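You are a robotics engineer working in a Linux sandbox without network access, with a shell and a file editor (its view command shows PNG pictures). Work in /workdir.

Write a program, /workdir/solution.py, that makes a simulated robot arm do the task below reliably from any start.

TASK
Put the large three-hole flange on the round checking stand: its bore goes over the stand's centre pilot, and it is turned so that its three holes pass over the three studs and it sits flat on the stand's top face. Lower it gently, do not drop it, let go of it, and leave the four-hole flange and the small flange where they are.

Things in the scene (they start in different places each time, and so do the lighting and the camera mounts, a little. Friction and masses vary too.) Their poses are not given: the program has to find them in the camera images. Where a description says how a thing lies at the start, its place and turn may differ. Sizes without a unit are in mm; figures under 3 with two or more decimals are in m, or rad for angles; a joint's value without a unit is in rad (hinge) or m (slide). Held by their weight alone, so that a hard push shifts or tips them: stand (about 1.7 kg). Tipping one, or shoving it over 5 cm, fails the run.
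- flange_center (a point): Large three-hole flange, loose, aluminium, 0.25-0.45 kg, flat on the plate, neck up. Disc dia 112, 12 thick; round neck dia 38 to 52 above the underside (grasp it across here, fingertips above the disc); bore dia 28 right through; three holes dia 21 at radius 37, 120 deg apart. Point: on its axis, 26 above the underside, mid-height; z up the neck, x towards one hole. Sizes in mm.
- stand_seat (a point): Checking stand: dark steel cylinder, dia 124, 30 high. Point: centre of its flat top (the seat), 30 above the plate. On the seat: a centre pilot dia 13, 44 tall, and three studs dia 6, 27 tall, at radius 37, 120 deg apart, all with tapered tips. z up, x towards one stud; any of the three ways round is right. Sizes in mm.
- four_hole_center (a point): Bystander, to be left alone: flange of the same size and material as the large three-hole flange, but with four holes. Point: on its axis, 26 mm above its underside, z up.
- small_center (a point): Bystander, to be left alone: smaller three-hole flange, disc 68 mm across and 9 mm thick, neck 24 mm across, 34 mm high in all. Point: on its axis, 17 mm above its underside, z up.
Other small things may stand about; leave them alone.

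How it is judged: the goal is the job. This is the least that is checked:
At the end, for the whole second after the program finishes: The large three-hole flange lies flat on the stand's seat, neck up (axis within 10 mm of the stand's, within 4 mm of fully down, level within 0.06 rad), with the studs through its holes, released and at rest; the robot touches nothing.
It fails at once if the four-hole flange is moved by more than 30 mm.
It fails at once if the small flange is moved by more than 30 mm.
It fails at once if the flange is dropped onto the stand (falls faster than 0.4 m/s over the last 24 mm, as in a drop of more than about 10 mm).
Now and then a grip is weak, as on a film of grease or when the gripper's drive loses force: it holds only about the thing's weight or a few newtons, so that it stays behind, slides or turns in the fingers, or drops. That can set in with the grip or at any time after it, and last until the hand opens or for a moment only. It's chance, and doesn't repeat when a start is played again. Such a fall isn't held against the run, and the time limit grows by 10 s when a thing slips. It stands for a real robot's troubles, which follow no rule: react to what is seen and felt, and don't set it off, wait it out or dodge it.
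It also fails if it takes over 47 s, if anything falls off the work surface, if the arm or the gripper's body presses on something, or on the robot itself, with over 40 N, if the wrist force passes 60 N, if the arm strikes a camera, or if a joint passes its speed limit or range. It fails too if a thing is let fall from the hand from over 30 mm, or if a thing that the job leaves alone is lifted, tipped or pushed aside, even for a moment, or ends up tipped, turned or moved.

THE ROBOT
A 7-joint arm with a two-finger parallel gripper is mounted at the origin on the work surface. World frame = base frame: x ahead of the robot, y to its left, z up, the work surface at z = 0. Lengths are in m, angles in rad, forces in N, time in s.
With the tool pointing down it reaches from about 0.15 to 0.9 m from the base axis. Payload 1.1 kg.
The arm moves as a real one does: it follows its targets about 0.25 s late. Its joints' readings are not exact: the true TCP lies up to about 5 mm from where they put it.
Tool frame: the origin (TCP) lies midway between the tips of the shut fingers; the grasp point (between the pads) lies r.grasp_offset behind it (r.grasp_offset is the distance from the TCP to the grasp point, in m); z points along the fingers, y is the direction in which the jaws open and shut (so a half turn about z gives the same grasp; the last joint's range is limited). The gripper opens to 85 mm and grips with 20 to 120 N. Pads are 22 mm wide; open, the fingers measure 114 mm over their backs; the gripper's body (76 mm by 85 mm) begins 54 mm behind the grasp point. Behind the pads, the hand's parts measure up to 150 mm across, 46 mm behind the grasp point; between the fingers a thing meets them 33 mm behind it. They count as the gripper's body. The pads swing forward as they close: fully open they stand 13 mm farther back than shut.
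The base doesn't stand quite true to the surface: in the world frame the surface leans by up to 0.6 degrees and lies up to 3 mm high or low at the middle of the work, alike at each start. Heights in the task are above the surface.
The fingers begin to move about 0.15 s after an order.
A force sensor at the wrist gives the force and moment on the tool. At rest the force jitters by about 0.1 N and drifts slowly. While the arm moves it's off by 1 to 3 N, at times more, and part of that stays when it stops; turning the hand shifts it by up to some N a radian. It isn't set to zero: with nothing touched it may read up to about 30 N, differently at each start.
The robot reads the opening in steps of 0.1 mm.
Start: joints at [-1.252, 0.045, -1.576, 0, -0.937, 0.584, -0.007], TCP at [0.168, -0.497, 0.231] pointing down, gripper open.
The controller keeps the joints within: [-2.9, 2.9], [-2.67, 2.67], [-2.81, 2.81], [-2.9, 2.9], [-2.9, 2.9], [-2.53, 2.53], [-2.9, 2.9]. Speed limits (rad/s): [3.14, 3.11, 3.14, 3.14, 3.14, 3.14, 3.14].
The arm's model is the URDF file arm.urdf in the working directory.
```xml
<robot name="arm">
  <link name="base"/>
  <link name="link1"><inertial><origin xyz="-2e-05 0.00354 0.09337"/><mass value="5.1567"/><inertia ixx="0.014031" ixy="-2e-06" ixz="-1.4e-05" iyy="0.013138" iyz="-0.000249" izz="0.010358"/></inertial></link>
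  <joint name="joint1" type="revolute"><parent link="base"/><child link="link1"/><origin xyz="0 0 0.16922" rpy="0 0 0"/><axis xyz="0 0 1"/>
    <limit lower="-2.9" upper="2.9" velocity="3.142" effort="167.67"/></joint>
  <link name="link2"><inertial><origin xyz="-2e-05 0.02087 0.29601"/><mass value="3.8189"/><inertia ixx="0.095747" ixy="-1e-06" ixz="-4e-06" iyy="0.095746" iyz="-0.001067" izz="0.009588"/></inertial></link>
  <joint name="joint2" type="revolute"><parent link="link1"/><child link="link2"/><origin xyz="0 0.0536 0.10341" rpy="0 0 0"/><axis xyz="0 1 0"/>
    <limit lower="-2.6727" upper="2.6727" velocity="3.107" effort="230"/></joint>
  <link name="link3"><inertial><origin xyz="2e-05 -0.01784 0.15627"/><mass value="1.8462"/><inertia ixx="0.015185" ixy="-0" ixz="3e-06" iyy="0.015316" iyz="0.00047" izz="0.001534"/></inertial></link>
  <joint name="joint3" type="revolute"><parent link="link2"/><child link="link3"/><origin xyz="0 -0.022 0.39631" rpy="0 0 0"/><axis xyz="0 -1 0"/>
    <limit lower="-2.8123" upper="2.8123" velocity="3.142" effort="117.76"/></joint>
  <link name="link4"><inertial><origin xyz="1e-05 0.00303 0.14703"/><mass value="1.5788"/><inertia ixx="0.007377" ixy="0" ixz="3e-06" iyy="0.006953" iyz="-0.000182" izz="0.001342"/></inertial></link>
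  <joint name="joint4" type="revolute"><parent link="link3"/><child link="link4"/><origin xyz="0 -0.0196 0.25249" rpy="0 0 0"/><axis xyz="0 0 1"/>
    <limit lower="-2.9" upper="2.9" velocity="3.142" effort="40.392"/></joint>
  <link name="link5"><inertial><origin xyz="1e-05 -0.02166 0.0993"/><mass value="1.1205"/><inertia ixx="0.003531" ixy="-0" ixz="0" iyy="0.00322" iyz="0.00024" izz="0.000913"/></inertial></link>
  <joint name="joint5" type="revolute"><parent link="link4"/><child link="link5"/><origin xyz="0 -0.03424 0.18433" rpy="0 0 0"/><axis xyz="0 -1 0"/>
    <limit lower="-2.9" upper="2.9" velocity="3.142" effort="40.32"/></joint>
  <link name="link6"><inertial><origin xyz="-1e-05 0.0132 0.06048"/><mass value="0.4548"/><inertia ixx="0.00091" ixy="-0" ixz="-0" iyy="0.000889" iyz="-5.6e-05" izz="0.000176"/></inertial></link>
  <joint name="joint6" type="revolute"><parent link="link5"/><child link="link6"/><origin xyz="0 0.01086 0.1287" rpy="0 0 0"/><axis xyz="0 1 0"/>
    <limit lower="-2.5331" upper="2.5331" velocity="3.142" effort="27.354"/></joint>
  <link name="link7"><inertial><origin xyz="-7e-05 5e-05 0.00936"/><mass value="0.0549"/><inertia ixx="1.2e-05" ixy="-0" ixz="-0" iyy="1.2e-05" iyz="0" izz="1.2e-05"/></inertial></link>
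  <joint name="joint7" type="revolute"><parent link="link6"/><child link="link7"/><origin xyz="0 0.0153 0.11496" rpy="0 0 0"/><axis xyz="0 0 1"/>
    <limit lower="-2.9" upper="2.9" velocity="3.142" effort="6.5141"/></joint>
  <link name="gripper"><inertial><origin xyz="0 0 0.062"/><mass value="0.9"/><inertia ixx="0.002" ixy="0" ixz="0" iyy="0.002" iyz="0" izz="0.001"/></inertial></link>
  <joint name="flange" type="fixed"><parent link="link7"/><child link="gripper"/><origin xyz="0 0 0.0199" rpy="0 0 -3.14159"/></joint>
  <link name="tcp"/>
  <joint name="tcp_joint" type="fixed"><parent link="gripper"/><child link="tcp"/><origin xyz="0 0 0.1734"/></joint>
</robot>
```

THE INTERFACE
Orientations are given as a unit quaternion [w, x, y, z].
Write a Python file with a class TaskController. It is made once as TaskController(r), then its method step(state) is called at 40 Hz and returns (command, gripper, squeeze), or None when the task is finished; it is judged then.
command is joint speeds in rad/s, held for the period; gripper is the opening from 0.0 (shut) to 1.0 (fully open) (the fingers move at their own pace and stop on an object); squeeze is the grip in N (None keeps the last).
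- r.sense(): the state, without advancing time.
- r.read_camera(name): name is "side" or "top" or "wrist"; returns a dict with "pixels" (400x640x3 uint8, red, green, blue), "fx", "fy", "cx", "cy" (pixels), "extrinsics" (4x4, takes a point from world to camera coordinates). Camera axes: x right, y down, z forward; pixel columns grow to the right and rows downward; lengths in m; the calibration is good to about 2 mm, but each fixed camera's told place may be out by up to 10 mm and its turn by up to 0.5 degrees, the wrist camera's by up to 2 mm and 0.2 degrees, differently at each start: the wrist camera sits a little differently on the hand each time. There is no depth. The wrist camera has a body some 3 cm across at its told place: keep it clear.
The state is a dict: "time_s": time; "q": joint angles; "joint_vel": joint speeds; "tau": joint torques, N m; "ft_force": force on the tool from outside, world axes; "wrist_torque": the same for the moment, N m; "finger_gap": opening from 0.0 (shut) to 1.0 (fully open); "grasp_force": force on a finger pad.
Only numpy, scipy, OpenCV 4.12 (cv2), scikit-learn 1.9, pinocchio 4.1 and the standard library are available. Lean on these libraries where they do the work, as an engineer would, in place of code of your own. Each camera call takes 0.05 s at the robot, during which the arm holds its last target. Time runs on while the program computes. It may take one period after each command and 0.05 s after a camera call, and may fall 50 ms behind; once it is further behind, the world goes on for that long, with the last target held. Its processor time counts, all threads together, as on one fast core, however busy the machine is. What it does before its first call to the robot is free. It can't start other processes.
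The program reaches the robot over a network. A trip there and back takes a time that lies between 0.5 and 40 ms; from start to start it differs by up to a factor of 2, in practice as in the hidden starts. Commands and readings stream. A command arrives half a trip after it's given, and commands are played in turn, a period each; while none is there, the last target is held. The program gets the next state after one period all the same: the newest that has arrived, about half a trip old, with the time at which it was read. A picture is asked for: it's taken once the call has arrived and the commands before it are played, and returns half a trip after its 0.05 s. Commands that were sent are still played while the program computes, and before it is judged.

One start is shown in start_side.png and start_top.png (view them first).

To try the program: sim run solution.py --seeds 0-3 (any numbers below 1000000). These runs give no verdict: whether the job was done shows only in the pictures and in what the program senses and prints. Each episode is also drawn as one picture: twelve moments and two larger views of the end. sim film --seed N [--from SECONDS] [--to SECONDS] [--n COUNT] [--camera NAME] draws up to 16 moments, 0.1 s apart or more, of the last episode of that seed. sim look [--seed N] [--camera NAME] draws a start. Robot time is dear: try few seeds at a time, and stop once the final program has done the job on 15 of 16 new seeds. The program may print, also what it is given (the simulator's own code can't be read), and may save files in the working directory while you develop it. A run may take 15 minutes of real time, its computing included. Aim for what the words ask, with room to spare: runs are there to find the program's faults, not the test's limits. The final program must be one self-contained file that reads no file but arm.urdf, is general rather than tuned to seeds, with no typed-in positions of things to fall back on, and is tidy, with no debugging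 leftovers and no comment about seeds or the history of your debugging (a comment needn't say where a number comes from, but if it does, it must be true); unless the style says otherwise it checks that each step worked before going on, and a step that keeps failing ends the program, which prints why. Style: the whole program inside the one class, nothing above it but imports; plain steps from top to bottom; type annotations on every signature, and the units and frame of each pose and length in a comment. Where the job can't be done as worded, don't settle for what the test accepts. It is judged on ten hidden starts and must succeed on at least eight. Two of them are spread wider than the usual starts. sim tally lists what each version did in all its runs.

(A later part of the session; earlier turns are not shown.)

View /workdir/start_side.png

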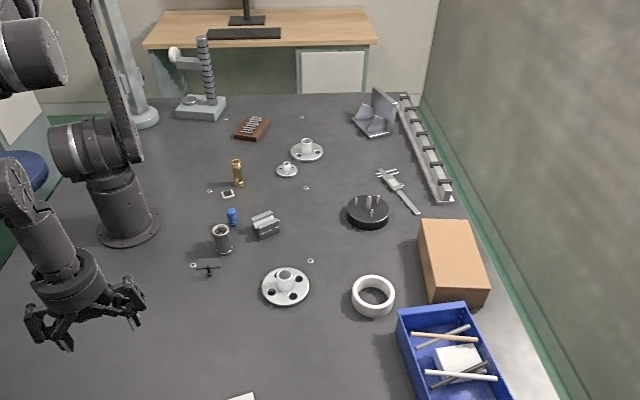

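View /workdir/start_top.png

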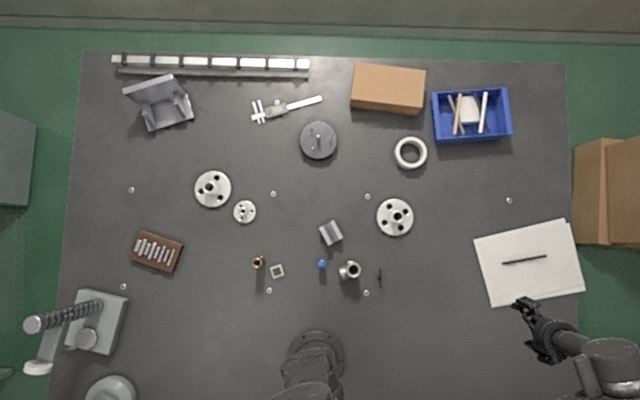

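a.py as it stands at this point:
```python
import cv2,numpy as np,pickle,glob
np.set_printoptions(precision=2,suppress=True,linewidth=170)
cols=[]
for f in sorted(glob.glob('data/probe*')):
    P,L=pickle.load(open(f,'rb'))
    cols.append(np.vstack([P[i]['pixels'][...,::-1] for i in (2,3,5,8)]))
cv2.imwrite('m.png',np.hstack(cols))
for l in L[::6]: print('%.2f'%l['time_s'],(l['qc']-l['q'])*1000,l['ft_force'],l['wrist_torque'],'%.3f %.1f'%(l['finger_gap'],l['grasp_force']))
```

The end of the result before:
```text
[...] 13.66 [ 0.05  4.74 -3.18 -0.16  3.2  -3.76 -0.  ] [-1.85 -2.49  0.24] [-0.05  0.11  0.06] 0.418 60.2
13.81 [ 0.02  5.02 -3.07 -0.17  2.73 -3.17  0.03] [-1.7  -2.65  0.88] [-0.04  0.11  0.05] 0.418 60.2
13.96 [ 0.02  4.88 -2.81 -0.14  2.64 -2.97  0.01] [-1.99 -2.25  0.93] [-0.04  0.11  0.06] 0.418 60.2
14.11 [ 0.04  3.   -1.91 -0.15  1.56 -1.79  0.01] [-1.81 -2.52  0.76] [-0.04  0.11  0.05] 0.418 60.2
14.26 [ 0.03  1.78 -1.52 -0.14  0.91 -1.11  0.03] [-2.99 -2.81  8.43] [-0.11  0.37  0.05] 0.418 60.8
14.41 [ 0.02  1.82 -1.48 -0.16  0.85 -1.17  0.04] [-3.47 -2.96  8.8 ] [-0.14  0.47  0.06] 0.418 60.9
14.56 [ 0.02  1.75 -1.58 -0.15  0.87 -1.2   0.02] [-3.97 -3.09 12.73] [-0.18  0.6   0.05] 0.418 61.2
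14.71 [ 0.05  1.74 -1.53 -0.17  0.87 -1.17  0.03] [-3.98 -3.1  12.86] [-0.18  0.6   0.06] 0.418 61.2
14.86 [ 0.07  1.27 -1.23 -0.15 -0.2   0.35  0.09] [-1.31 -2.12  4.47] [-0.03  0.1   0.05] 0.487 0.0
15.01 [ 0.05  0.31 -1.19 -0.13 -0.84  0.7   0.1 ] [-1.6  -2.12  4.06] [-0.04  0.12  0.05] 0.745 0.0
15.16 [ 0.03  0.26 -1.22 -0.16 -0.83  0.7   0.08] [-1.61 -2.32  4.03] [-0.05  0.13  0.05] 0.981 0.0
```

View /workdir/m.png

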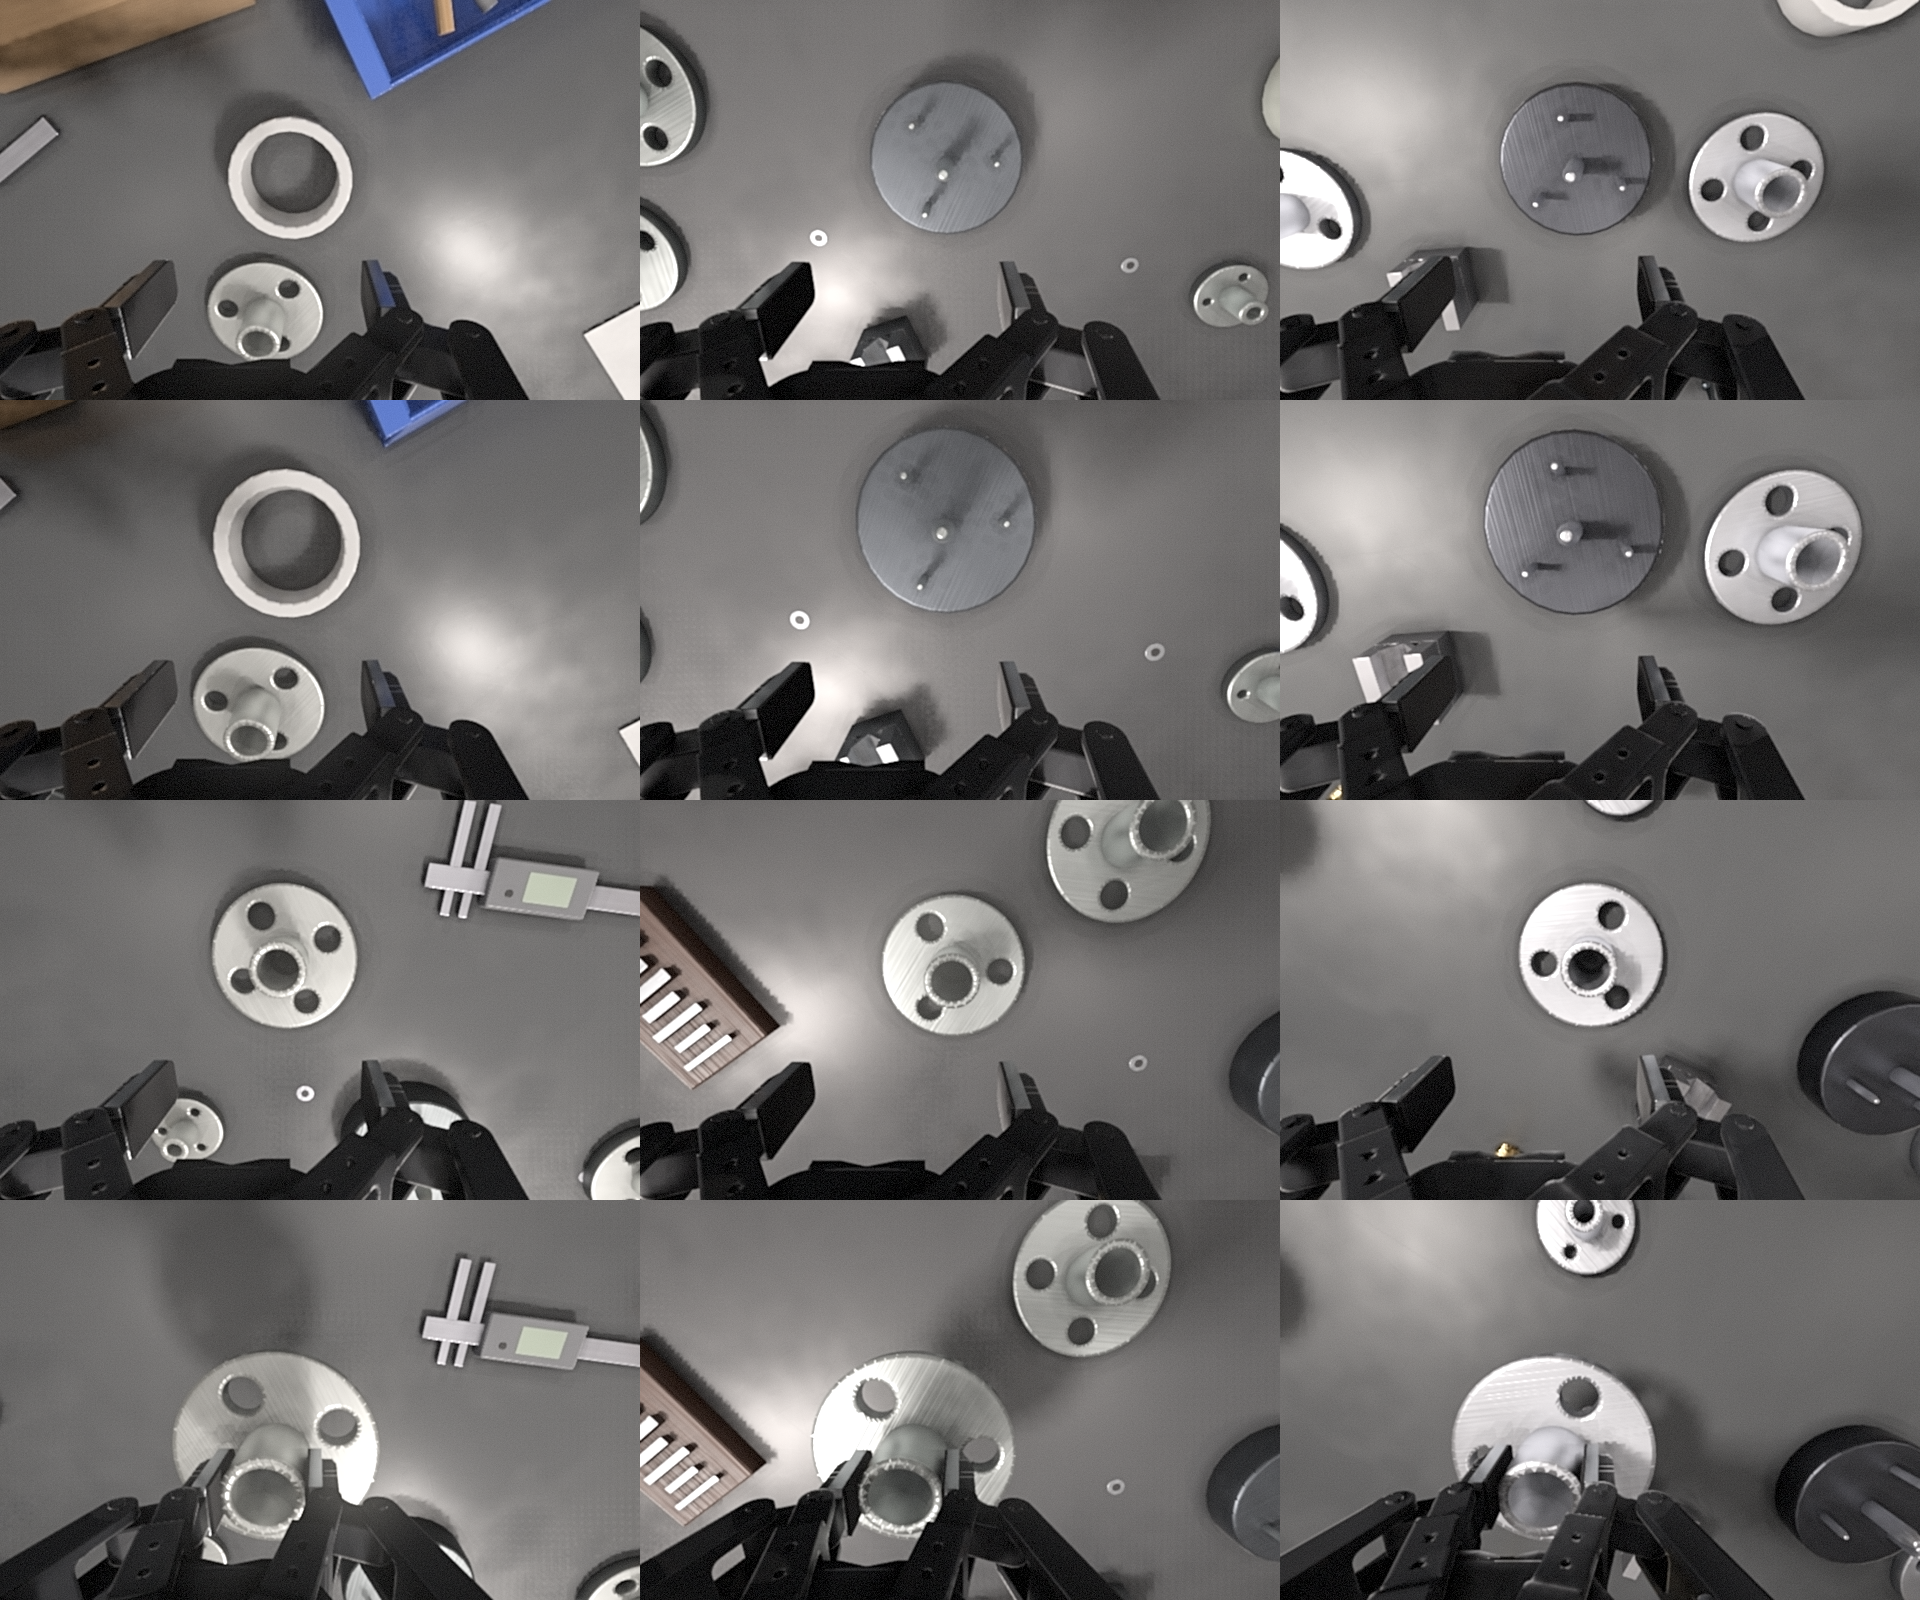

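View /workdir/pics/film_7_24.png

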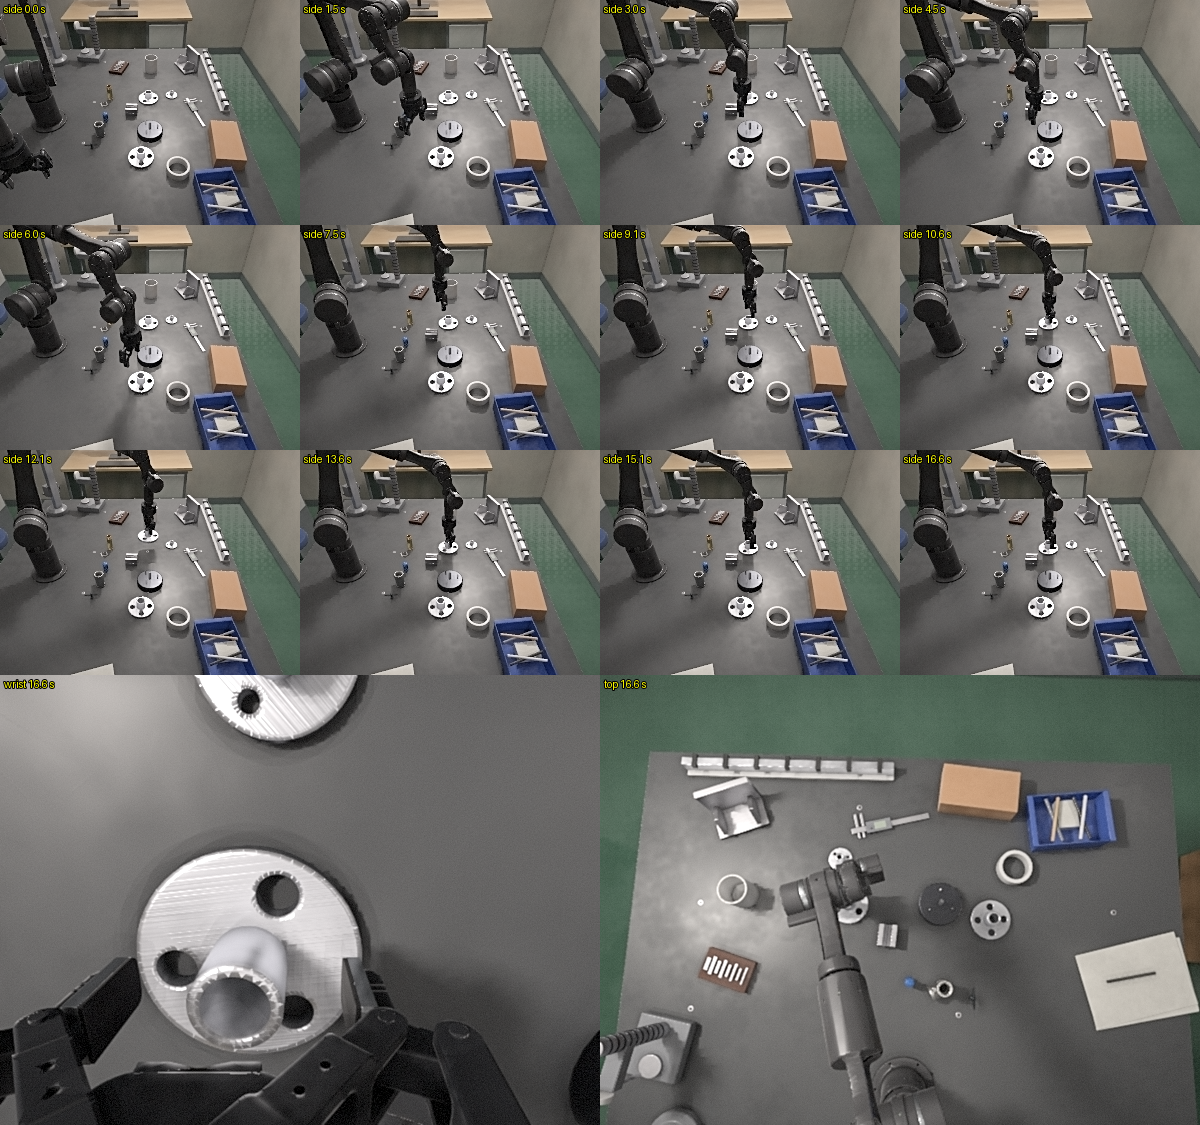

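```bash
cd /workdir; cat > solution.py <<'E'
from collections.abc import Callable, Generator
from itertools import product

import cv2
import numpy as np
import pinocchio as pin
from scipy import ndimage, optimize


class TaskController:
    """Seats the large three-hole flange on the checking stand; _job lists the steps.

    Units are m, rad, N and s. Poses (pin.SE3) and points are in the world frame unless
    a comment names another. Flange frame: origin at the centre of the underside, z up the
    neck, x towards a hole. Stand frame: origin at the centre of the seat, z up, x towards
    a stud. Tool frame: origin at the TCP, z along the fingers, y along the jaws' travel.
    Steps that take time are generators that yield joint speeds (rad/s), one per period.
    """

    # Flange sizes: m, flange frame.
    DISC_RADIUS = 0.056
    DISC_TOP = 0.012
    NECK_RADIUS = 0.019
    NECK_TOP = 0.052
    BORE_RADIUS = 0.014
    HOLE_RADIUS = 0.0105
    # Stand sizes: m, stand frame.
    STAND_RADIUS = 0.062
    STAND_HEIGHT = 0.030
    PILOT_TOP = 0.044
    STUD_TOP = 0.027
    STUD_RADIUS = 0.003
    # The pattern of holes and studs, in either part's frame.
    PATTERN_RADIUS = 0.037  # m
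    PATTERN_ANGLES = np.arange(3) * 2 * np.pi / 3  # rad

    PERIOD = 0.025  # s
    JOINT_SPEED = 2.2  # rad/s, the most that is ever ordered
    VIEW_HEIGHT = 0.125  # m, world z of the TCP above the origin of a part being viewed
    GRASP_HEIGHT = 0.022  # m, z of the TCP in the flange frame
    CLEARANCE = 0.014  # m, world z from the pilot's tip to the carried flange
    SEAT_TOLERANCE = 0.008  # m, world z, allowed between the seen and the felt seat
    APPROACH_OPENING = 0.8  # share of the full opening
    RELEASE_OPENING = 0.65
    NECK_OPENINGS = (0.36, 0.50)
    CLOSING_SQUEEZE = 25.0  # N, light, since closing pads push the flange down
    CARRYING_SQUEEZE = 60.0  # N
    CONTACT_FORCE = 6.0  # N, more than the flange weighs
    MIN_MATCH = 0.7  # share of a model's edge points that must be found in a picture
    TRIES = 4

    class StepFailed(Exception):
        """A step kept failing; the message says why."""

    def __init__(self, r: object) -> None:
        cv2.setNumThreads(1)
        self.robot = r
        self.model = pin.buildModelFromUrdf("arm.urdf")
        self.data = self.model.createData()
        self.tcp = self.model.getFrameId("tcp")
        self.state = r.sense()
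        self.q_start = np.array(self.state["q"])  # rad
        self.q_target = self.q_start.copy()  # rad, where the commands so far lead
        self.opening = 1.0
        self.squeeze = self.CLOSING_SQUEEZE
        # Takes a point (m) from the tool frame to the wrist camera's frame.
        self.camera_from_tool = self._view("wrist")["extrinsics"] * self._tool(self.q_start)
        self.steps = self._job()

    def step(self, state: dict) -> tuple[np.ndarray, float, float] | None:
        self.state = state
        try:
            speeds = next(self.steps)
        except StopIteration:
            return None
        except self.StepFailed as failure:
            print(f"Stopped: {failure}.")
            return None
        speeds = speeds / max(1.0, np.abs(speeds).max() / self.JOINT_SPEED)
        self.q_target = self.q_target + speeds * self.PERIOD
        return speeds, self.opening, self.squeeze

    # ---------------------------------------------------------------- The job

    def _job(self) -> Generator:
        overview = self._view("top")
        stand = yield from self._find_stand(overview)
        flange = yield from self._find_flange(overview)
        for _ in range(self.TRIES):
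            held = yield from self._pick_up(flange)
            if held is not None:
                held = yield from self._carry(held, stand)
            if held is not None:
                stand = yield from self._seat(held, stand, flange)
            last_place = self._tool(self.state["q"]).translation  # m, world
            yield from self._let_go()
            flange = yield from self._find_flange_again(last_place)
            if self._is_seated(flange, stand):
                print("The flange is seated on the stand.")
                return
            print("The flange is not seated.")
            stand = yield from self._find_stand_again(stand)
        raise self.StepFailed(f"the flange was not seated in {self.TRIES} tries")
E
cat > vis.py <<'E'

    # ---------------------------------------------------------------- Vision

    def _view(self, camera: str) -> dict:
        """A grey picture with its calibration; the extrinsics take world points (m)."""
        shot = self.robot.read_camera(camera)
        return {
            "grey": cv2.cvtColor(shot["pixels"], cv2.COLOR_RGB2GRAY).astype(np.float32),
            "focal": np.array([shot["fx"], shot["fy"]]),  # pixels
            "centre": np.array([shot["cx"], shot["cy"]]),  # pixels
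            "extrinsics": pin.SE3(np.array(shot["extrinsics"])),
        }

    def _stand_candidates(self, view: dict) -> list[np.ndarray]:
        """Centres (m, world) of plain discs of the stand's size, likeliest first."""
        face = np.vstack([self._circle(radius, 0.0, 36) for radius in (0.02, 0.037, 0.05)])
        rims = self._rims_on_table(view, self.STAND_RADIUS, self.STAND_HEIGHT)
        merits = []
        for roundness, pose in rims:
            grey = self._grey_at(view, self._project(view, pose, face))
            merits.append(roundness - 1.5 * grey.std() / (grey.mean() + 1))
        return [rims[i][1].translation for i in np.argsort(merits)[::-1]]

    def _flange_candidates(self, view: dict) -> list[np.ndarray]:
        """Centres (m, world) of flange-sized discs, the most clearly three-holed first."""
        rims = self._rims_on_table(view, self.DISC_RADIUS, self.DISC_TOP)
        merits = []
        for roundness, pose in rims:
            waves = np.abs(self._hole_waves(view, pose))
            merits.append(roundness + 2 * (waves[3] - waves[4]))
        return [rims[i][1].translation for i in np.argsort(merits)[::-1]]

    def _measure_stand(self, views: list[dict], near: np.ndarray) -> pin.SE3 | None:
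        """The stand's pose, if the wrist views show it around `near` (m, world)."""
        plane = self._level([near[0], near[1], self.STAND_HEIGHT])
        _, pose = self._rims(views[0], plane, 0.11, 0.0015, self.STAND_RADIUS)[0]
        rim = self._edge_ring(self.STAND_RADIUS, 0.0, 90)
        pose, match = self._fit_edges(views, pose, rim, [0, 1, 2])
        turns = np.radians(np.arange(120))
        evidence = sum(self._stud_evidence(view, pose, turns) for view in views)
        best = int(np.argmax(evidence))
        rival = np.roll(evidence, -best)[12:-12].max()
        floor = np.median(evidence)
        if match < self.MIN_MATCH or evidence[best] - floor < 2 * (rival - floor):
            return None
        return pose * self._level([0, 0, 0], turns[best])

    def _stud_evidence(self, view: dict, stand: pin.SE3, turns: np.ndarray) -> np.ndarray:
        """For each turn (rad) of the stand, how well bright tips and stud flanks show."""
        angles = turns[:, None] + self.PATTERN_ANGLES
        # Stud feet and points up their axes: m, stand frame.
        feet = self.PATTERN_RADIUS * np.stack([np.cos(angles), np.sin(angles), 0 * angles], -1)
        axes = feet[:, :, None] + np.outer(np.linspace(0.1, 0.8, 6), [0, 0, self.STUD_TOP])
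        tips = self._project(view, stand, feet + [0, 0, self.STUD_TOP])
        around = tips[:, :, None] + self._circle(5.0, 0.0, 8)[:, :2]  # pixels
        shine = self._grey_at(view, tips) - np.percentile(self._grey_at(view, around), 75, axis=-1)
        eye = (view["extrinsics"] * stand).inverse().translation  # m, stand frame
        across = np.cross(eye - axes, [0, 0, 1])
        across *= self.STUD_RADIUS / np.linalg.norm(across, axis=-1, keepdims=True)
        grey = [self._grey_at(view, self._project(view, stand, axes + side * across)).mean(-1)
                for side in (-1.5, -0.5, 0.5, 1.5)]
        flanks = np.sqrt(np.abs((grey[0] - grey[1]) * (grey[2] - grey[3])))
        return (np.tanh(shine / 40) + 0.5 * np.tanh(flanks / 20)).mean(-1)

    def _measure_flange(self, view: dict, near: np.ndarray, tilted: bool) -> pin.SE3 | None:
        """The three-hole flange's pose, if the wrist view shows it around `near` (m, world)."""
        tilts = [np.zeros(3)]  # rad, world rotation vectors
        if tilted:
            tilts = np.vstack([self._circle(0.25 * k, 0.0, 4 * k + 2) for k in (1, 2, 3)])
        rims = []
        for tilt, height in product(tilts, (0.012, 0.027, 0.042, 0.065)):  # m, world z
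            plane = pin.SE3(pin.exp3(tilt), np.array([near[0], near[1], height]))
            rims += self._rims(view, plane, 0.15, 0.003, self.DISC_RADIUS)[:2]
        best, best_match = None, self.MIN_MATCH
        for i in np.argsort([-roundness for roundness, _ in rims])[:10 if tilted else 3]:
            disc = rims[i][1]
            turn = -np.angle(-self._hole_waves(view, disc)[3]) / 3
            pose = disc * self._level([0, 0, -self.DISC_TOP], turn)
            pose, match = self._fit_edges([view], pose, self._flange_edges(view, pose), list(range(6)))
            waves = np.abs(self._hole_waves(view, pose * self._level([0, 0, self.DISC_TOP])))
            if match > best_match and waves[3] > waves[4]:
                best, best_match = pose, match
        if best is not None and best.rotation[2, 2] > np.cos(0.06):
            level = self._level(best.translation, self._heading(best))
            best, _ = self._fit_edges([view], level, self._flange_edges(view, level), [0, 1, 2, 5])
        return best

    def _measure_held(self, expected: pin.SE3) -> pin.SE3 | None:
        """The flange's pose (m, tool frame, as `expected` is), or None if it is not in hand."""
        view = self._view("wrist") | {"extrinsics": self.camera_from_tool}
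        best, best_match = None, self.MIN_MATCH
        for swing, slide in product((0.0, -0.2, 0.2), (0.0, 0.01, 0.02)):  # rad, m, tool frame
            pose = pin.SE3(pin.rpy.rpyToMatrix(0, swing, 0), np.array([0, 0, slide])) * expected
            edges = self._flange_edges(view, pose)
            in_tool = edges[0] @ pose.rotation.T + pose.translation
            before_fingers = in_tool[:, 0] > np.where(edges[0, :, 2] > self.DISC_TOP, -0.01, 0.012)
            pose, match = self._fit_edges([view], pose, edges[:, before_fingers], list(range(6)))
            if match > best_match:
                best, best_match = pose, match
            if best_match > 0.85:
                break
        return best

    def _hole_waves(self, view: dict, disc: pin.SE3) -> np.ndarray:
        """Harmonics of the brightness round the hole circle; `disc` lies on the top face."""
        ring = self._circle(self.PATTERN_RADIUS + self.HOLE_RADIUS / 3, 0.0, 72)
        grey = self._grey_at(view, self._project(view, disc, ring))
        return np.fft.rfft(grey) / (grey.sum() + 1)

    def _flange_edges(self, view: dict, pose: pin.SE3) -> np.ndarray:
        """The flange's edge elements (m, flange frame) that its neck does not hide."""
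        holes = [self._edge_ring(self.HOLE_RADIUS, self.DISC_TOP, 24) + centre
                 for centre in self._circle(self.PATTERN_RADIUS, 0.0, 3)]
        disc = np.hstack([self._edge_ring(self.DISC_RADIUS, self.DISC_TOP, 72), *holes])
        sight = (view["extrinsics"] * pose).inverse().translation - disc[0]
        rises = np.linspace(0, self.NECK_TOP - self.DISC_TOP, 8)[:, None, None]
        passes = disc[0, :, :2] + rises * sight[:, :2] / sight[:, 2:]
        seen = np.linalg.norm(passes, axis=-1).min(0) > self.NECK_RADIUS + 0.002
        return np.hstack([disc[:, seen], self._edge_ring(self.BORE_RADIUS, self.NECK_TOP, 24)])

    def _fit_edges(self, views: list[dict], pose: pin.SE3, edges: np.ndarray,
                   free: list[int]) -> tuple[pin.SE3, float]:
        """Pulls a model onto the pictures' edges; returns its pose and the share matched.

        `edges` are in the model's frame (m); `free` picks from x, y, z and turns about them.
        """
        basis = np.eye(6)[:, free]

        def misses(change: np.ndarray) -> np.ndarray:
            moved = pose * pin.exp6(basis @ change)
            return np.concatenate([((self._project(view, moved, edges[0]) - pixels) * normals).sum(-1)
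                                   for view, (pixels, normals, _) in zip(views, found)])[sharp]

        for reach in (8, 5, 3):  # pixels
            found = [self._nearest_edges(view, pose, edges, reach) for view in views]
            sharp = np.concatenate([slope for _, _, slope in found]) > 2.5
            if sharp.mean() < 0.3:
                return pose, 0.0
            fit = optimize.least_squares(misses, np.zeros(len(free)), loss="soft_l1", f_scale=0.5,
                                         x_scale="jac", ftol=1e-3, max_nfev=12)
            pose = pose * pin.exp6(basis @ fit.x)
        return pose, float(np.sum(np.abs(fit.fun) < 1.5) / len(sharp))

    def _nearest_edges(self, view: dict, pose: pin.SE3, edges: np.ndarray,
                       reach: int) -> tuple[np.ndarray, np.ndarray, np.ndarray]:
        """Pixel, normal and slope of the steepest step within `reach` pixels of each element."""
        starts, ends = self._project(view, pose, edges)
        normals = (ends - starts)[:, ::-1] * [1, -1]
        normals /= np.linalg.norm(normals, axis=1, keepdims=True)
        offsets = np.arange(-reach - 1, reach + 1.1, 0.25)
        grey = self._grey_at(view, starts[:, None] + offsets[:, None] * normals[:, None])
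        slopes = np.abs(ndimage.gaussian_filter1d(grey, 3, axis=1, order=1, mode="nearest")) * 4
        return starts + offsets[slopes.argmax(1), None] * normals, normals, slopes.max(1)

    def _rims_on_table(self, view: dict, radius: float, height: float) -> list[tuple[float, pin.SE3]]:
        """Level circles of `radius` (m) at `height` (m, world z) within the arm's reach."""
        rims = self._rims(view, self._level([0.45, 0, height]), 0.66, 0.003, radius)
        return [rim for rim in rims if 0.2 < np.hypot(*rim[1].translation[:2]) < 0.92]

    def _rims(self, view: dict, plane: pin.SE3, extent: float, cell: float,
              radius: float) -> list[tuple[float, pin.SE3]]:
        """Circles in the xy plane of `plane`, as (roundness, pose), roundest first.

        The search covers +-`extent` in steps of `cell`; these and `radius` are in m.
        """
        ticks = np.arange(-extent, extent, cell)
        corners = np.array([[0, 0], [1, 0], [1, 1], [0, 1]], np.float32) * (len(ticks) - 1)
        pixels = self._project(view, plane, np.c_[corners * cell - extent, np.zeros(4)])
        warp = cv2.getPerspectiveTransform(pixels.astype(np.float32), corners)
        flat = cv2.warpPerspective(view["grey"], warp, (len(ticks), len(ticks)))
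        slope = (cv2.Sobel(flat, -1, 1, 0) + 1j * cv2.Sobel(flat, -1, 0, 1)) / 8
        # Squaring the slope makes dark-to-light and light-to-dark rims count alike.
        grain = slope**2 / (np.abs(slope)**2 + 2.0**2)
        half = int(radius / cell) + 3
        y, x = np.mgrid[-half:half + 1, -half:half + 1]
        ring = np.exp(-0.5 * ((np.hypot(x, y) - radius / cell) / 0.8)**2)
        kernel = ring / ring.sum() * np.exp(2j * np.arctan2(y, x))
        score = cv2.filter2D(grain.real, -1, kernel.real) + cv2.filter2D(grain.imag, -1, kernel.imag)
        rows, columns = np.nonzero(score == ndimage.maximum_filter(score, half))
        order = np.argsort(-score[rows, columns])[:16]
        return [(float(score[i, j]), plane * self._level([ticks[j], ticks[i], 0]))
                for i, j in zip(rows[order], columns[order])]

    # ---------------------------------------------------------------- Geometry

    @staticmethod
    def _project(view: dict, pose: pin.SE3, points: np.ndarray) -> np.ndarray:
        """Pixels (column, row) of points given in m in the frame `pose`."""
        to_camera = view["extrinsics"] * pose
        seen = points @ to_camera.rotation.T + to_camera.translation
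        return seen[..., :2] / seen[..., 2:] * view["focal"] + view["centre"]

    @staticmethod
    def _grey_at(view: dict, pixels: np.ndarray) -> np.ndarray:
        """Brightness at pixels (column, row)."""
        return ndimage.map_coordinates(view["grey"], [pixels[..., 1], pixels[..., 0]],
                                       order=1, mode="nearest")

    @staticmethod
    def _circle(radius: float, height: float, count: int) -> np.ndarray:
        """Points round the z axis, the first towards x, in the caller's units and frame."""
        angles = np.arange(count) * 2 * np.pi / count
        return np.c_[radius * np.cos(angles), radius * np.sin(angles), np.full(count, height)]

    def _edge_ring(self, radius: float, height: float, count: int) -> np.ndarray:
        """Starts and ends (m, the part's frame) of short edge elements along a circle."""
        starts = self._circle(radius, height, count)
        return np.stack([starts, starts + np.cross([0, 0, 0.01], starts)])

    @staticmethod
    def _level(position: list | np.ndarray, turn: float = 0.0) -> pin.SE3:
        """A pose at `position` (m), turned about z by `turn` (rad), in the caller's frame."""
        return pin.SE3(pin.rpy.rpyToMatrix(0.0, 0.0, float(turn)), np.array(position, float))

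    @staticmethod
    def _heading(pose: pin.SE3) -> float:
        """Direction (rad) of a pose's x axis about the z axis of the frame it is given in."""
        return float(np.arctan2(pose.rotation[1, 0], pose.rotation[0, 0]))
E
cat solution.py vis.py > v0.py
cat > off.py <<'E'
import sys,pickle,glob,time,numpy as np,cv2,pinocchio as pin,importlib
np.set_printoptions(precision=1,suppress=True,linewidth=170)
class R:
    def __init__(s): s.d=pickle.load(open(sorted(glob.glob('data/start*'))[1],'rb'));s.c=s.d['wrist']
    def sense(s): return s.d['state']
    def read_camera(s,n): return s.c
def make(mod):
    r=R();t=importlib.import_module(mod).TaskController(r)
    def V(c): r.c=c;return t._view('')
    return r,t,V
def S(p): return 'None' if p is None else '%s %s'%(p.translation*1000,np.degrees(pin.rpy.matrixToRpy(p.rotation)))
def draw(t,c,v,p,pts,k=2):
    im=cv2.resize(c['pixels'][...,::-1],None,fx=k,fy=k,interpolation=cv2.INTER_CUBIC)
    if p is not None:
        for u in t._project(v,p,pts): cv2.circle(im,tuple(int(round(x)) for x in (u+.5)*k-.5),1,(0,0,255),-1)
    return im
E
cat > a.py <<'E'
from off import *
r,t,V=make('v0')
fe=t._fit_edges
def f(*a):
    o=fe(*a);print('    fit',S(o[0]),'%.2f'%o[1]);return o
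t._fit_edges=f
ims=[]
for fn in sorted(glob.glob('data/probe*')):
    P,L=pickle.load(open(fn,'rb'));v=V(P[0])
    t0=time.process_time();print(np.array(t._stand_candidates(v)[:2]).ravel()*1000,np.array(t._flange_candidates(v)[:2]).ravel()*1000,time.process_time()-t0)
    def near(c):
        T=t._tool(c['st']['q']);return T.act(np.array([.025,0,0]))
    p=t._measure_stand([V(P[2]),V(P[3])],near(P[2]));print('stand',S(p))
    row=[draw(t,P[3],V(P[3]),p,np.vstack([t._circle(.062,0,60),t._circle(.037,.027,3),[[0,0,.044]]]))[:500,350:850]]
    for i in (4,5,6):
        t0=time.process_time();v=V(P[i]);p=t._measure_flange(v,near(P[i]),False);print('flange',S(p),time.process_time()-t0)
        if i==5: row.append(draw(t,P[i],v,p,None if p is None else t._flange_edges(v,p)[0])[50:550,350:850]);q=p
    if q is not None:
        e=t._tool(P[6]['st']['q']).inverse()*q;print('exp',S(e))
        for i in (7,8):
            v=V(P[i])|{'extrinsics':t.camera_from_tool};p=t._measure_held(e);print('held',S(p))
        p=p or e
        row.append(draw(t,P[i],v,p,t._flange_edges(v,p)[0])[250:750,300:800]);ims.append(np.hstack(row))
cv2.imwrite('m.png',np.vstack(ims))
E
OMP_NUM_THREADS=1 python a.py
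```

View /workdir/m.png

```text
Traceback (most recent call last):
  File "/workdir/a.py", line 2, in <module>
    r,t,V=make('v0')
          ~~~~^^^^^^
  File "/workdir/off.py", line 8, in make
    r=R();t=importlib.import_module(mod).TaskController(r)
            ~~~~~~~~~~~~~~~~~~~~~~~~~~~~~~~~~~~~~~~~~~~^^^
  File "/workdir/v0.py", line 67, in __init__
    self.camera_from_tool = self._view("wrist")["extrinsics"] * self._tool(self.q_start)
                                                                ^^^^^^^^^^
AttributeError: 'TaskController' object has no attribute '_tool'
```

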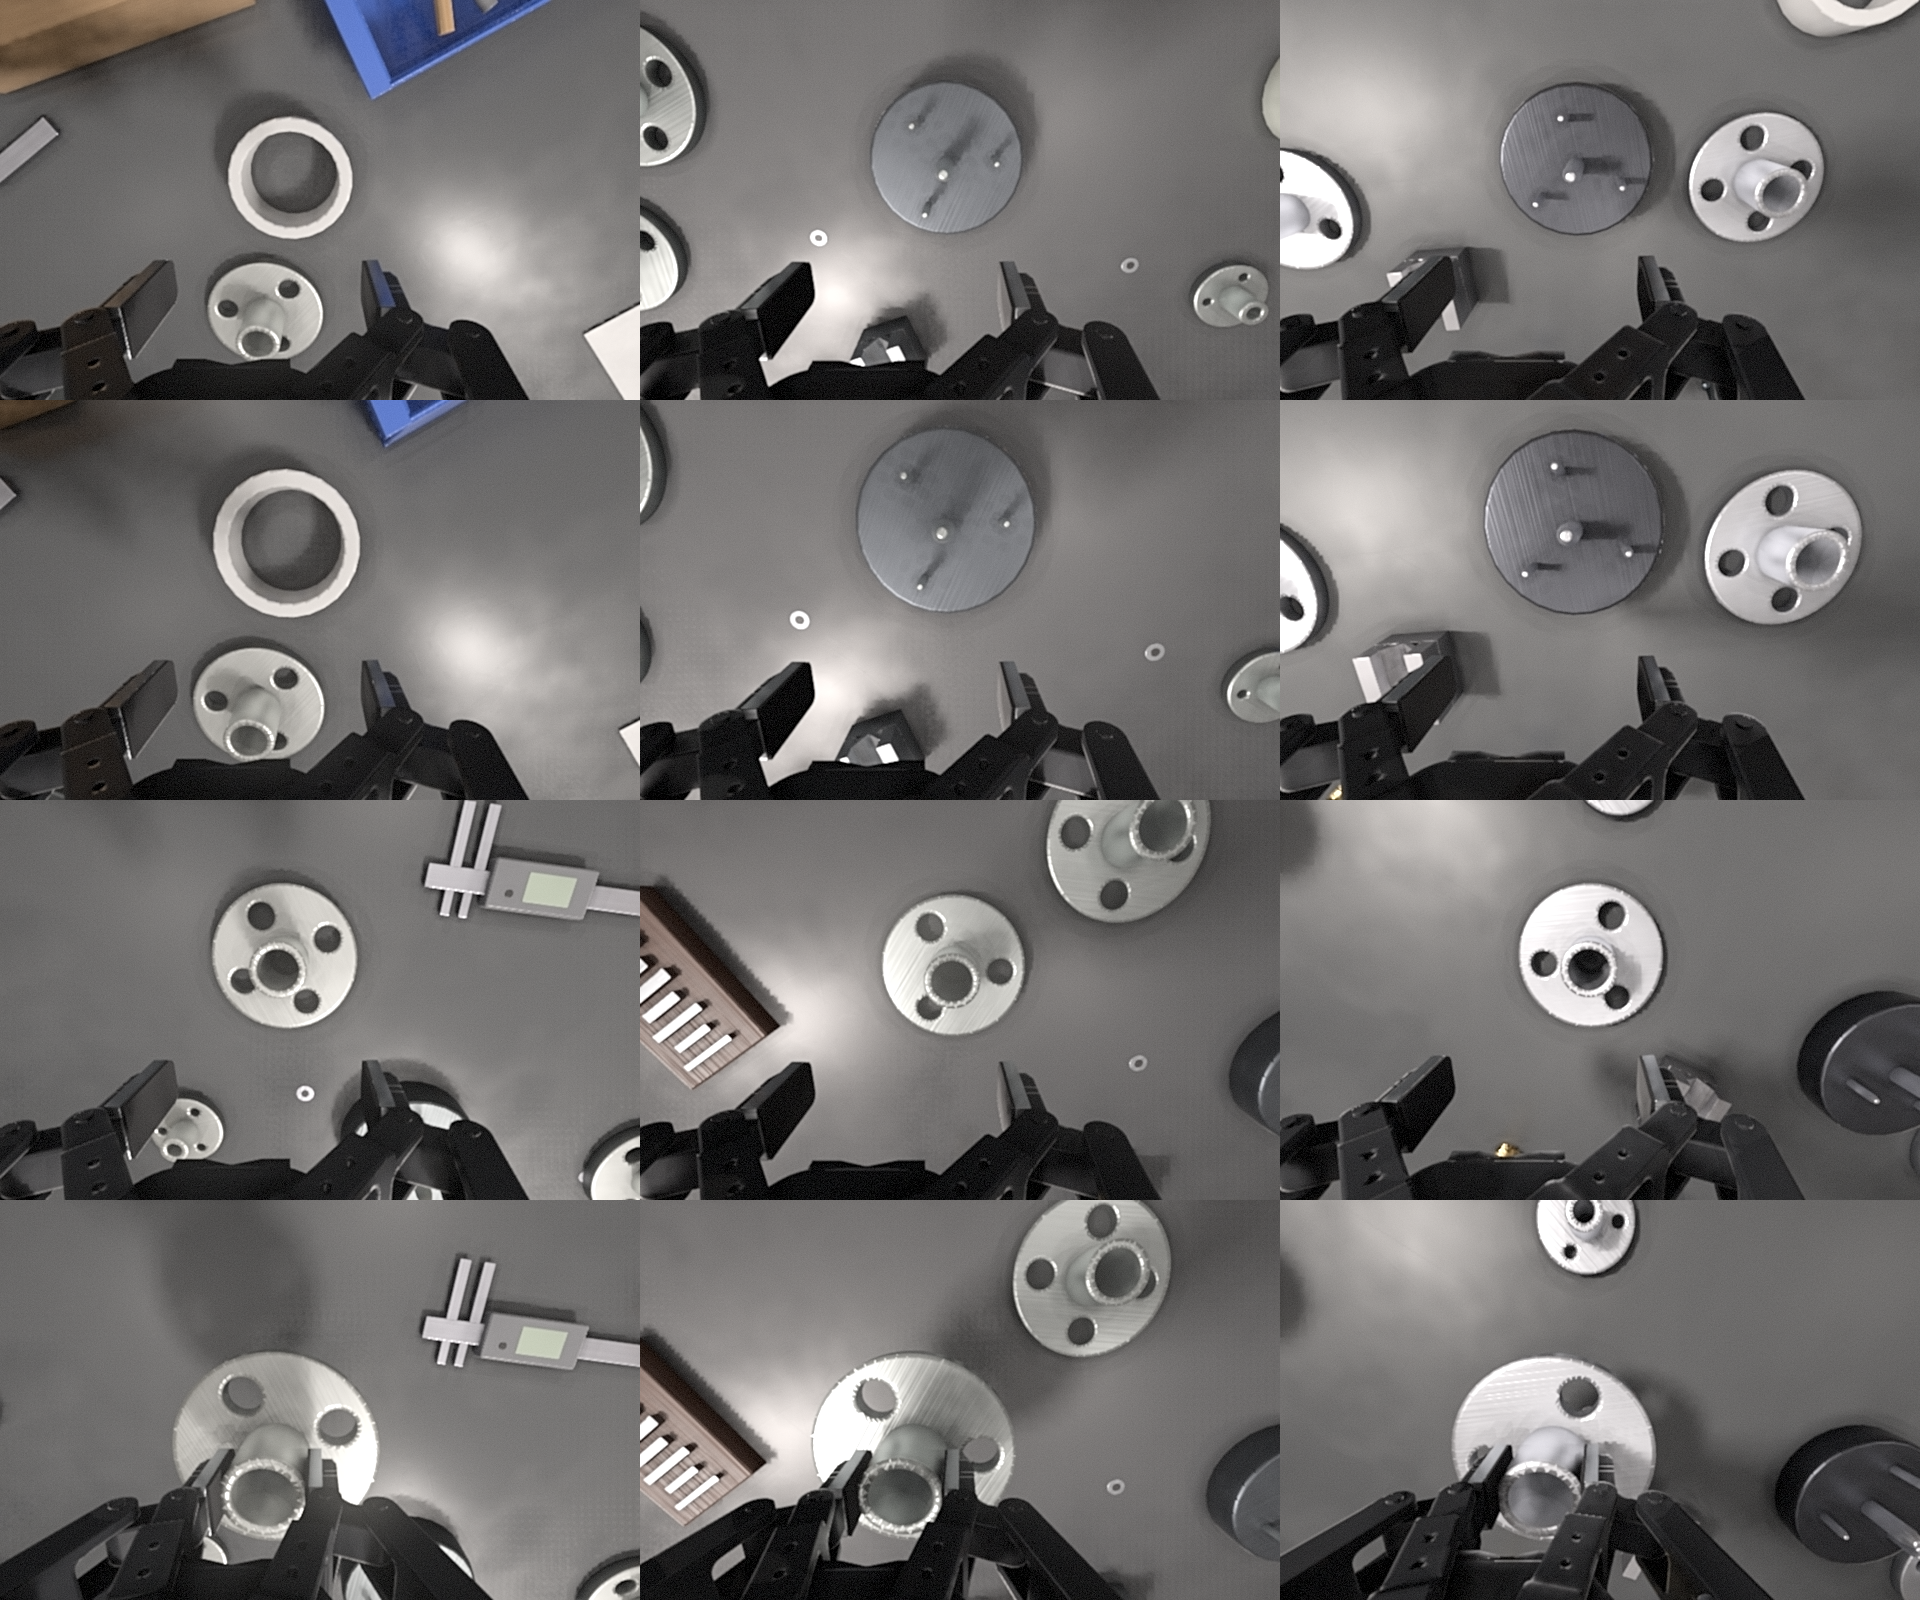

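```bash
cd /workdir; python - <<'E'
s=open('vis.py').read()
s=s.replace('''Geometry

''','''Geometry

    def _tool(self, q: np.ndarray) -> pin.SE3:
        """The tool's pose (m, world) at joint angles `q` (rad)."""
        pin.framesForwardKinematics(self.model, self.data, np.asarray(q))
        return self.data.oMf[self.tcp].copy()

''');open('vis.py','w').write(s)
E
cat solution.py vis.py > v0.py; OMP_NUM_THREADS=1 python a.py
```

```text
[486.  30.  30. 609. 198.  30.] [ 522. -204.   12.  648. -285.   12.] 0.057401494
    fit [ 647.1 -283.7   16.6] [ 0. -0.  0.] 0.31
stand None
    fit [ 523.7 -199.5    0.3] [-0.5  0.2 56.4] 0.99
    fit [ 523.7 -199.5    0.3] [-0.5  0.2 56.4] 0.99
    fit [ 525.7 -202.2    6.8] [-2.   0.6 54.5] 0.70
    fit [ 523.6 -199.4    0.1] [ 0.  -0.  56.4] 0.99
flange [ 523.6 -199.4    0.1] [ 0.  -0.  56.4] 0.04680127600000006
    fit [617.7 198.9  -1. ] [-0.3 -0.  43.8] 0.78
    fit [617.9 199.   -0.9] [-0.3 -0.  52.3] 0.66
    fit [621.1 199.1   6.8] [  1.4  -1.8 -17.7] 0.58
flange None 0.040005261000000014
    fit [617.6 199.4  -0.6] [ 0.1 -0.1 59.4] 0.63
    fit [631.4 199.4  15. ] [  3.3  -0.1 -41.8] 0.37
    fit [621.3 194.7  31.7] [ 1.7  2.8 37. ] 0.25
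flange None 0.03681687899999997
[573.  42.  30. 459. 336.  30.] [ 456.  348.   12.  666. -255.   12.] 0.05108602900000003
    fit [586.6  32.1  15.8] [ 0. -0.  0.] 0.91
stand None
    fit [615.8 292.9  -3.5] [ 0.3 -0.3  1.3] 0.74
    fit [617.4 291.8   2.2] [-1.4 -1.2  1.5] 0.68
    fit [620.  292.5   7.2] [-0.7 -2.8  0.3] 0.58
flange None 0.036630058000000076
    fit [467.3 332.4  -4.2] [  0.5   0.1 -54.9] 0.94
    fit [467.3 332.4  -4.3] [  0.5   0.2 -54.9] 0.95
    fit [376.8 399.1  -3.1] [ 6.3 -1.8 22.6] 0.22
    fit [467.2 332.2  -4.4] [  0.    0.  -54.9] 0.96
flange [467.2 332.2  -4.4] [  0.    0.  -54.9] 0.03771609899999995
    fit [467.5 332.5  -2.8] [  0.9  -0.6 -54.7] 0.81
    fit [476.  328.4  13.1] [-4.  -3.9 53.4] 0.46
    fit [606.4 288.2  -2.2] [  1.9   1.1 -13.2] 0.42
    fit [466.9 332.4  -3.6] [  0.    0.  -54.7] 0.75
flange [466.9 332.4  -3.6] [  0.    0.  -54.7] 0.041336912
exp [-2.1 -0.  27.5] [179.9  -0.   90.3]
    fit [-2.3  0.1 23.8] [177.2   2.   89.1] 0.76
    fit [-3.  -1.2 27.5] [177.   -3.7  88.5] 0.71
    fit [-4.2 -1.4 27.1] [172.   -5.6  95.6] 0.50
    fit [-2.4  0.1 23.3] [176.7   2.   89. ] 0.72
    fit [-4.7 -2.5 29.4] [170.1  -9.4  88. ] 0.65
    fit [-4.2 -0.5 17.1] [154.1  -7.7  89.5] 0.72
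    fit [-2.  -0.1 25.7] [179.2   1.5  88.9] 0.85
held [-2.  -0.1 25.7] [179.2   1.5  88.9]
    fit [-3.5 -1.  25.2] [176.3   1.8  90.7] 0.58
    fit [-3.2 -1.7 29.5] [179.3  -4.4  89.8] 0.57
    fit [-4.4 -2.6 30.6] [174.2  -8.   89.2] 0.69
    fit [-3.2 -0.6 24.1] [176.3   1.6  90.3] 0.58
    fit [-5.5 -2.5 26.9] [163.2 -10.   88.6] 0.58
    fit [-5.1 -1.3 19.9] [154.2  -8.6  88.8] 0.66
    fit [-3.5 -1.  25.5] [176.6   1.8  90.7] 0.60
    fit [-3.6 -1.1 26.7] [177.1   0.5  90.5] 0.59
    fit [-3.  -2.8 33.9] [-179.1   -5.1   89. ] 0.71
held [-3.  -2.8 33.9] [-179.1   -5.1   89. ]
[501. -87.  30. 489. 177.  30.] [ 495.  183.   12.  612. -300.   12.] 0.05147022000000012
    fit [512.  -94.4  16.8] [ 0. -0.  0.] 0.71
stand None
    fit [ 471.1 -243.6    0.1] [-0.8 -0.5  2.6] 0.82
    fit [ 471.2 -243.7    0.1] [-0.7 -0.8 -8. ] 0.65
    fit [ 473.4 -245.8    7.5] [ -0.8  -2.8 -25.6] 0.56
flange None 0.03827451900000001
    fit [507.9 168.1  -4.1] [ 0.  -0.7 -5.3] 0.99
    fit [507.9 168.1  -4.1] [ 0.  -0.7 -5.3] 0.99
    fit [511.6 169.7   5.3] [ 1.5 -2.6 -6.2] 0.70
    fit [507.7 168.1  -4.2] [ 0.   0.  -5.4] 1.00
flange [507.7 168.1  -4.2] [ 0.   0.  -5.4] 0.048217157000000066
    fit [507.7 168.5  -2.3] [-0.1 -0.4 -5.4] 0.78
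    fit [520.1 171.7  13.5] [ 1.2 -2.1 -9.7] 0.42
    fit [512.  172.   29.3] [-0.5  2.1 -9.5] 0.27
    fit [507.5 168.5  -2.4] [ 0.   0.  -5.4] 0.79
flange [507.5 168.5  -2.4] [ 0.   0.  -5.4] 0.044026493999999916
exp [-3.1 -1.  27.3] [180.   -0.1  23.6]
    fit [-3.6 -1.  23.6] [-180.    -3.    23.2] 0.89
held [-3.6 -1.  23.6] [-180.    -3.    23.2]
    fit [-3.7 -1.1 24.3] [179.8  -2.7  22.9] 0.83
    fit [-4.2 -1.2 23.4] [179.9  -4.8  22.9] 0.79
    fit [-5.4 -1.6 22.3] [-179.2  -10.8   22.7] 0.70
    fit [-4.1 -1.2 22.7] [179.6  -4.9  22.9] 0.81
    fit [-5.5 -1.3 15.2] [174.9 -20.7  24. ] 0.72
    fit [-4.3 -1.   8.3] [175.6 -29.4  23.9] 0.76
    fit [-3.6 -1.1 25.3] [179.5  -1.8  23.3] 0.83
    fit [-3.6 -1.1 25.2] [179.5  -1.9  23.2] 0.83
    fit [-4.3 -1.7 25.6] [-177.6   -4.5   22.9] 0.80
held [-3.7 -1.1 24.3] [179.8  -2.7  22.9]
```

View /workdir/m.png

```bash
cd /workdir; ls . data; wc -l solution.py vis.py
```

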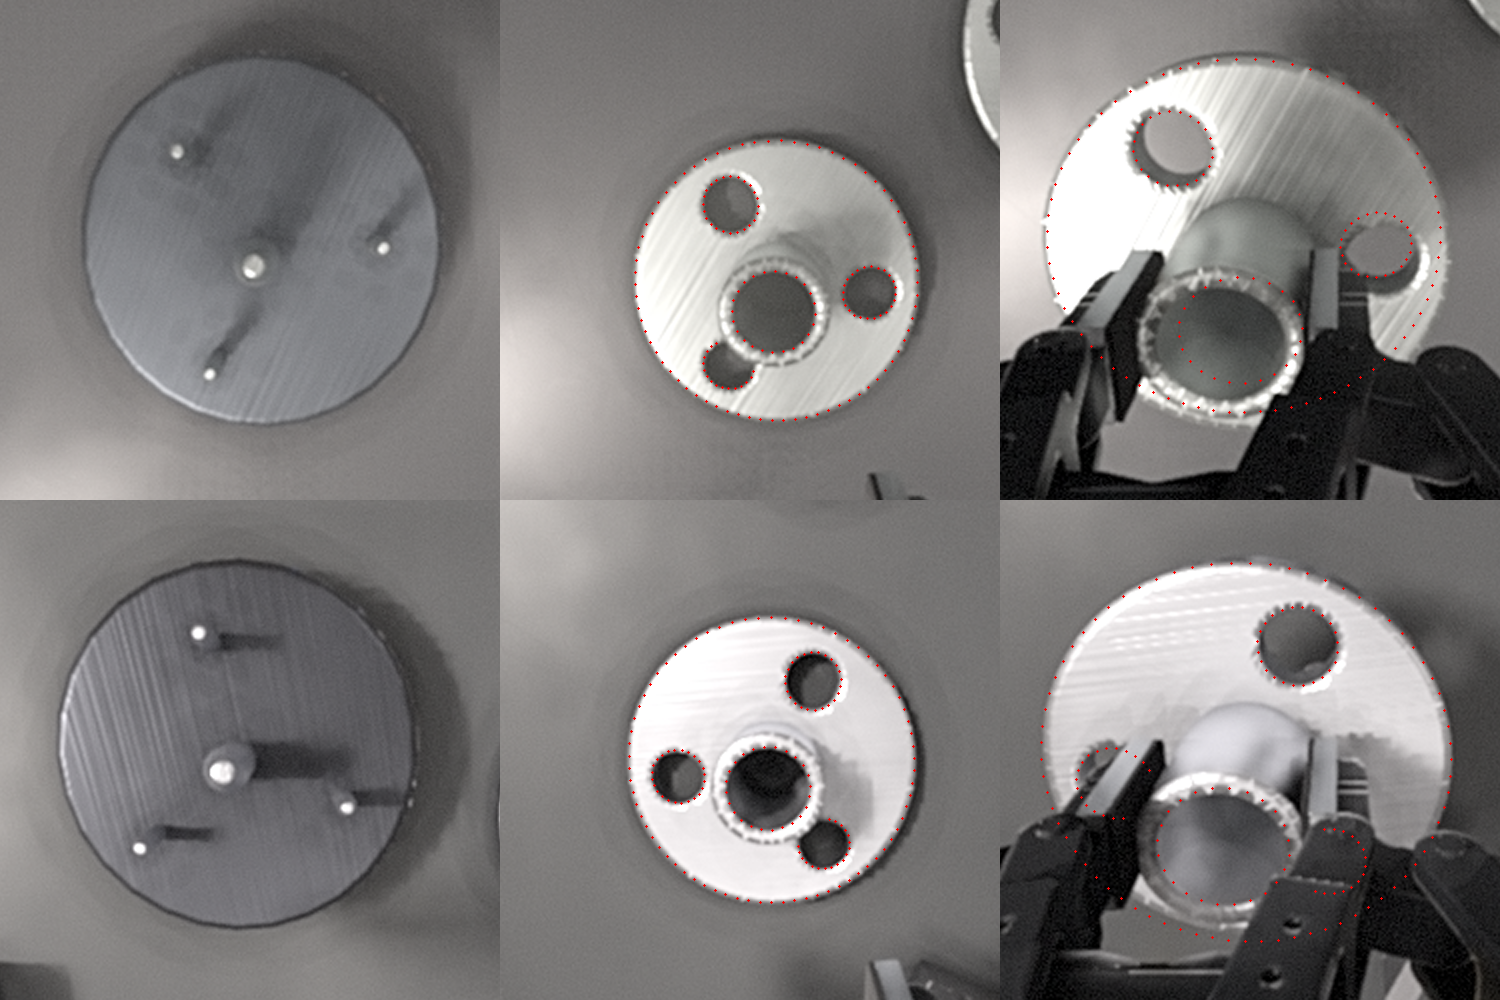

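```text
.:
a.py
arm.urdf
coarse.py
data
looks
m.png
off.py
pics
probe.py
solution.py
start_side.png
start_top.png
v0.py
vis.py

data:
probe_1799188483929230366.pkl
probe_1799188485499248949.pkl
probe_1799188485611670399.pkl
start_1799188271933642865.pkl
start_1799188272140873823.pkl
start_1799188272237736833.pkl
start_1799188272958114288.pkl
  103 solution.py
  223 vis.py
  326 total
```

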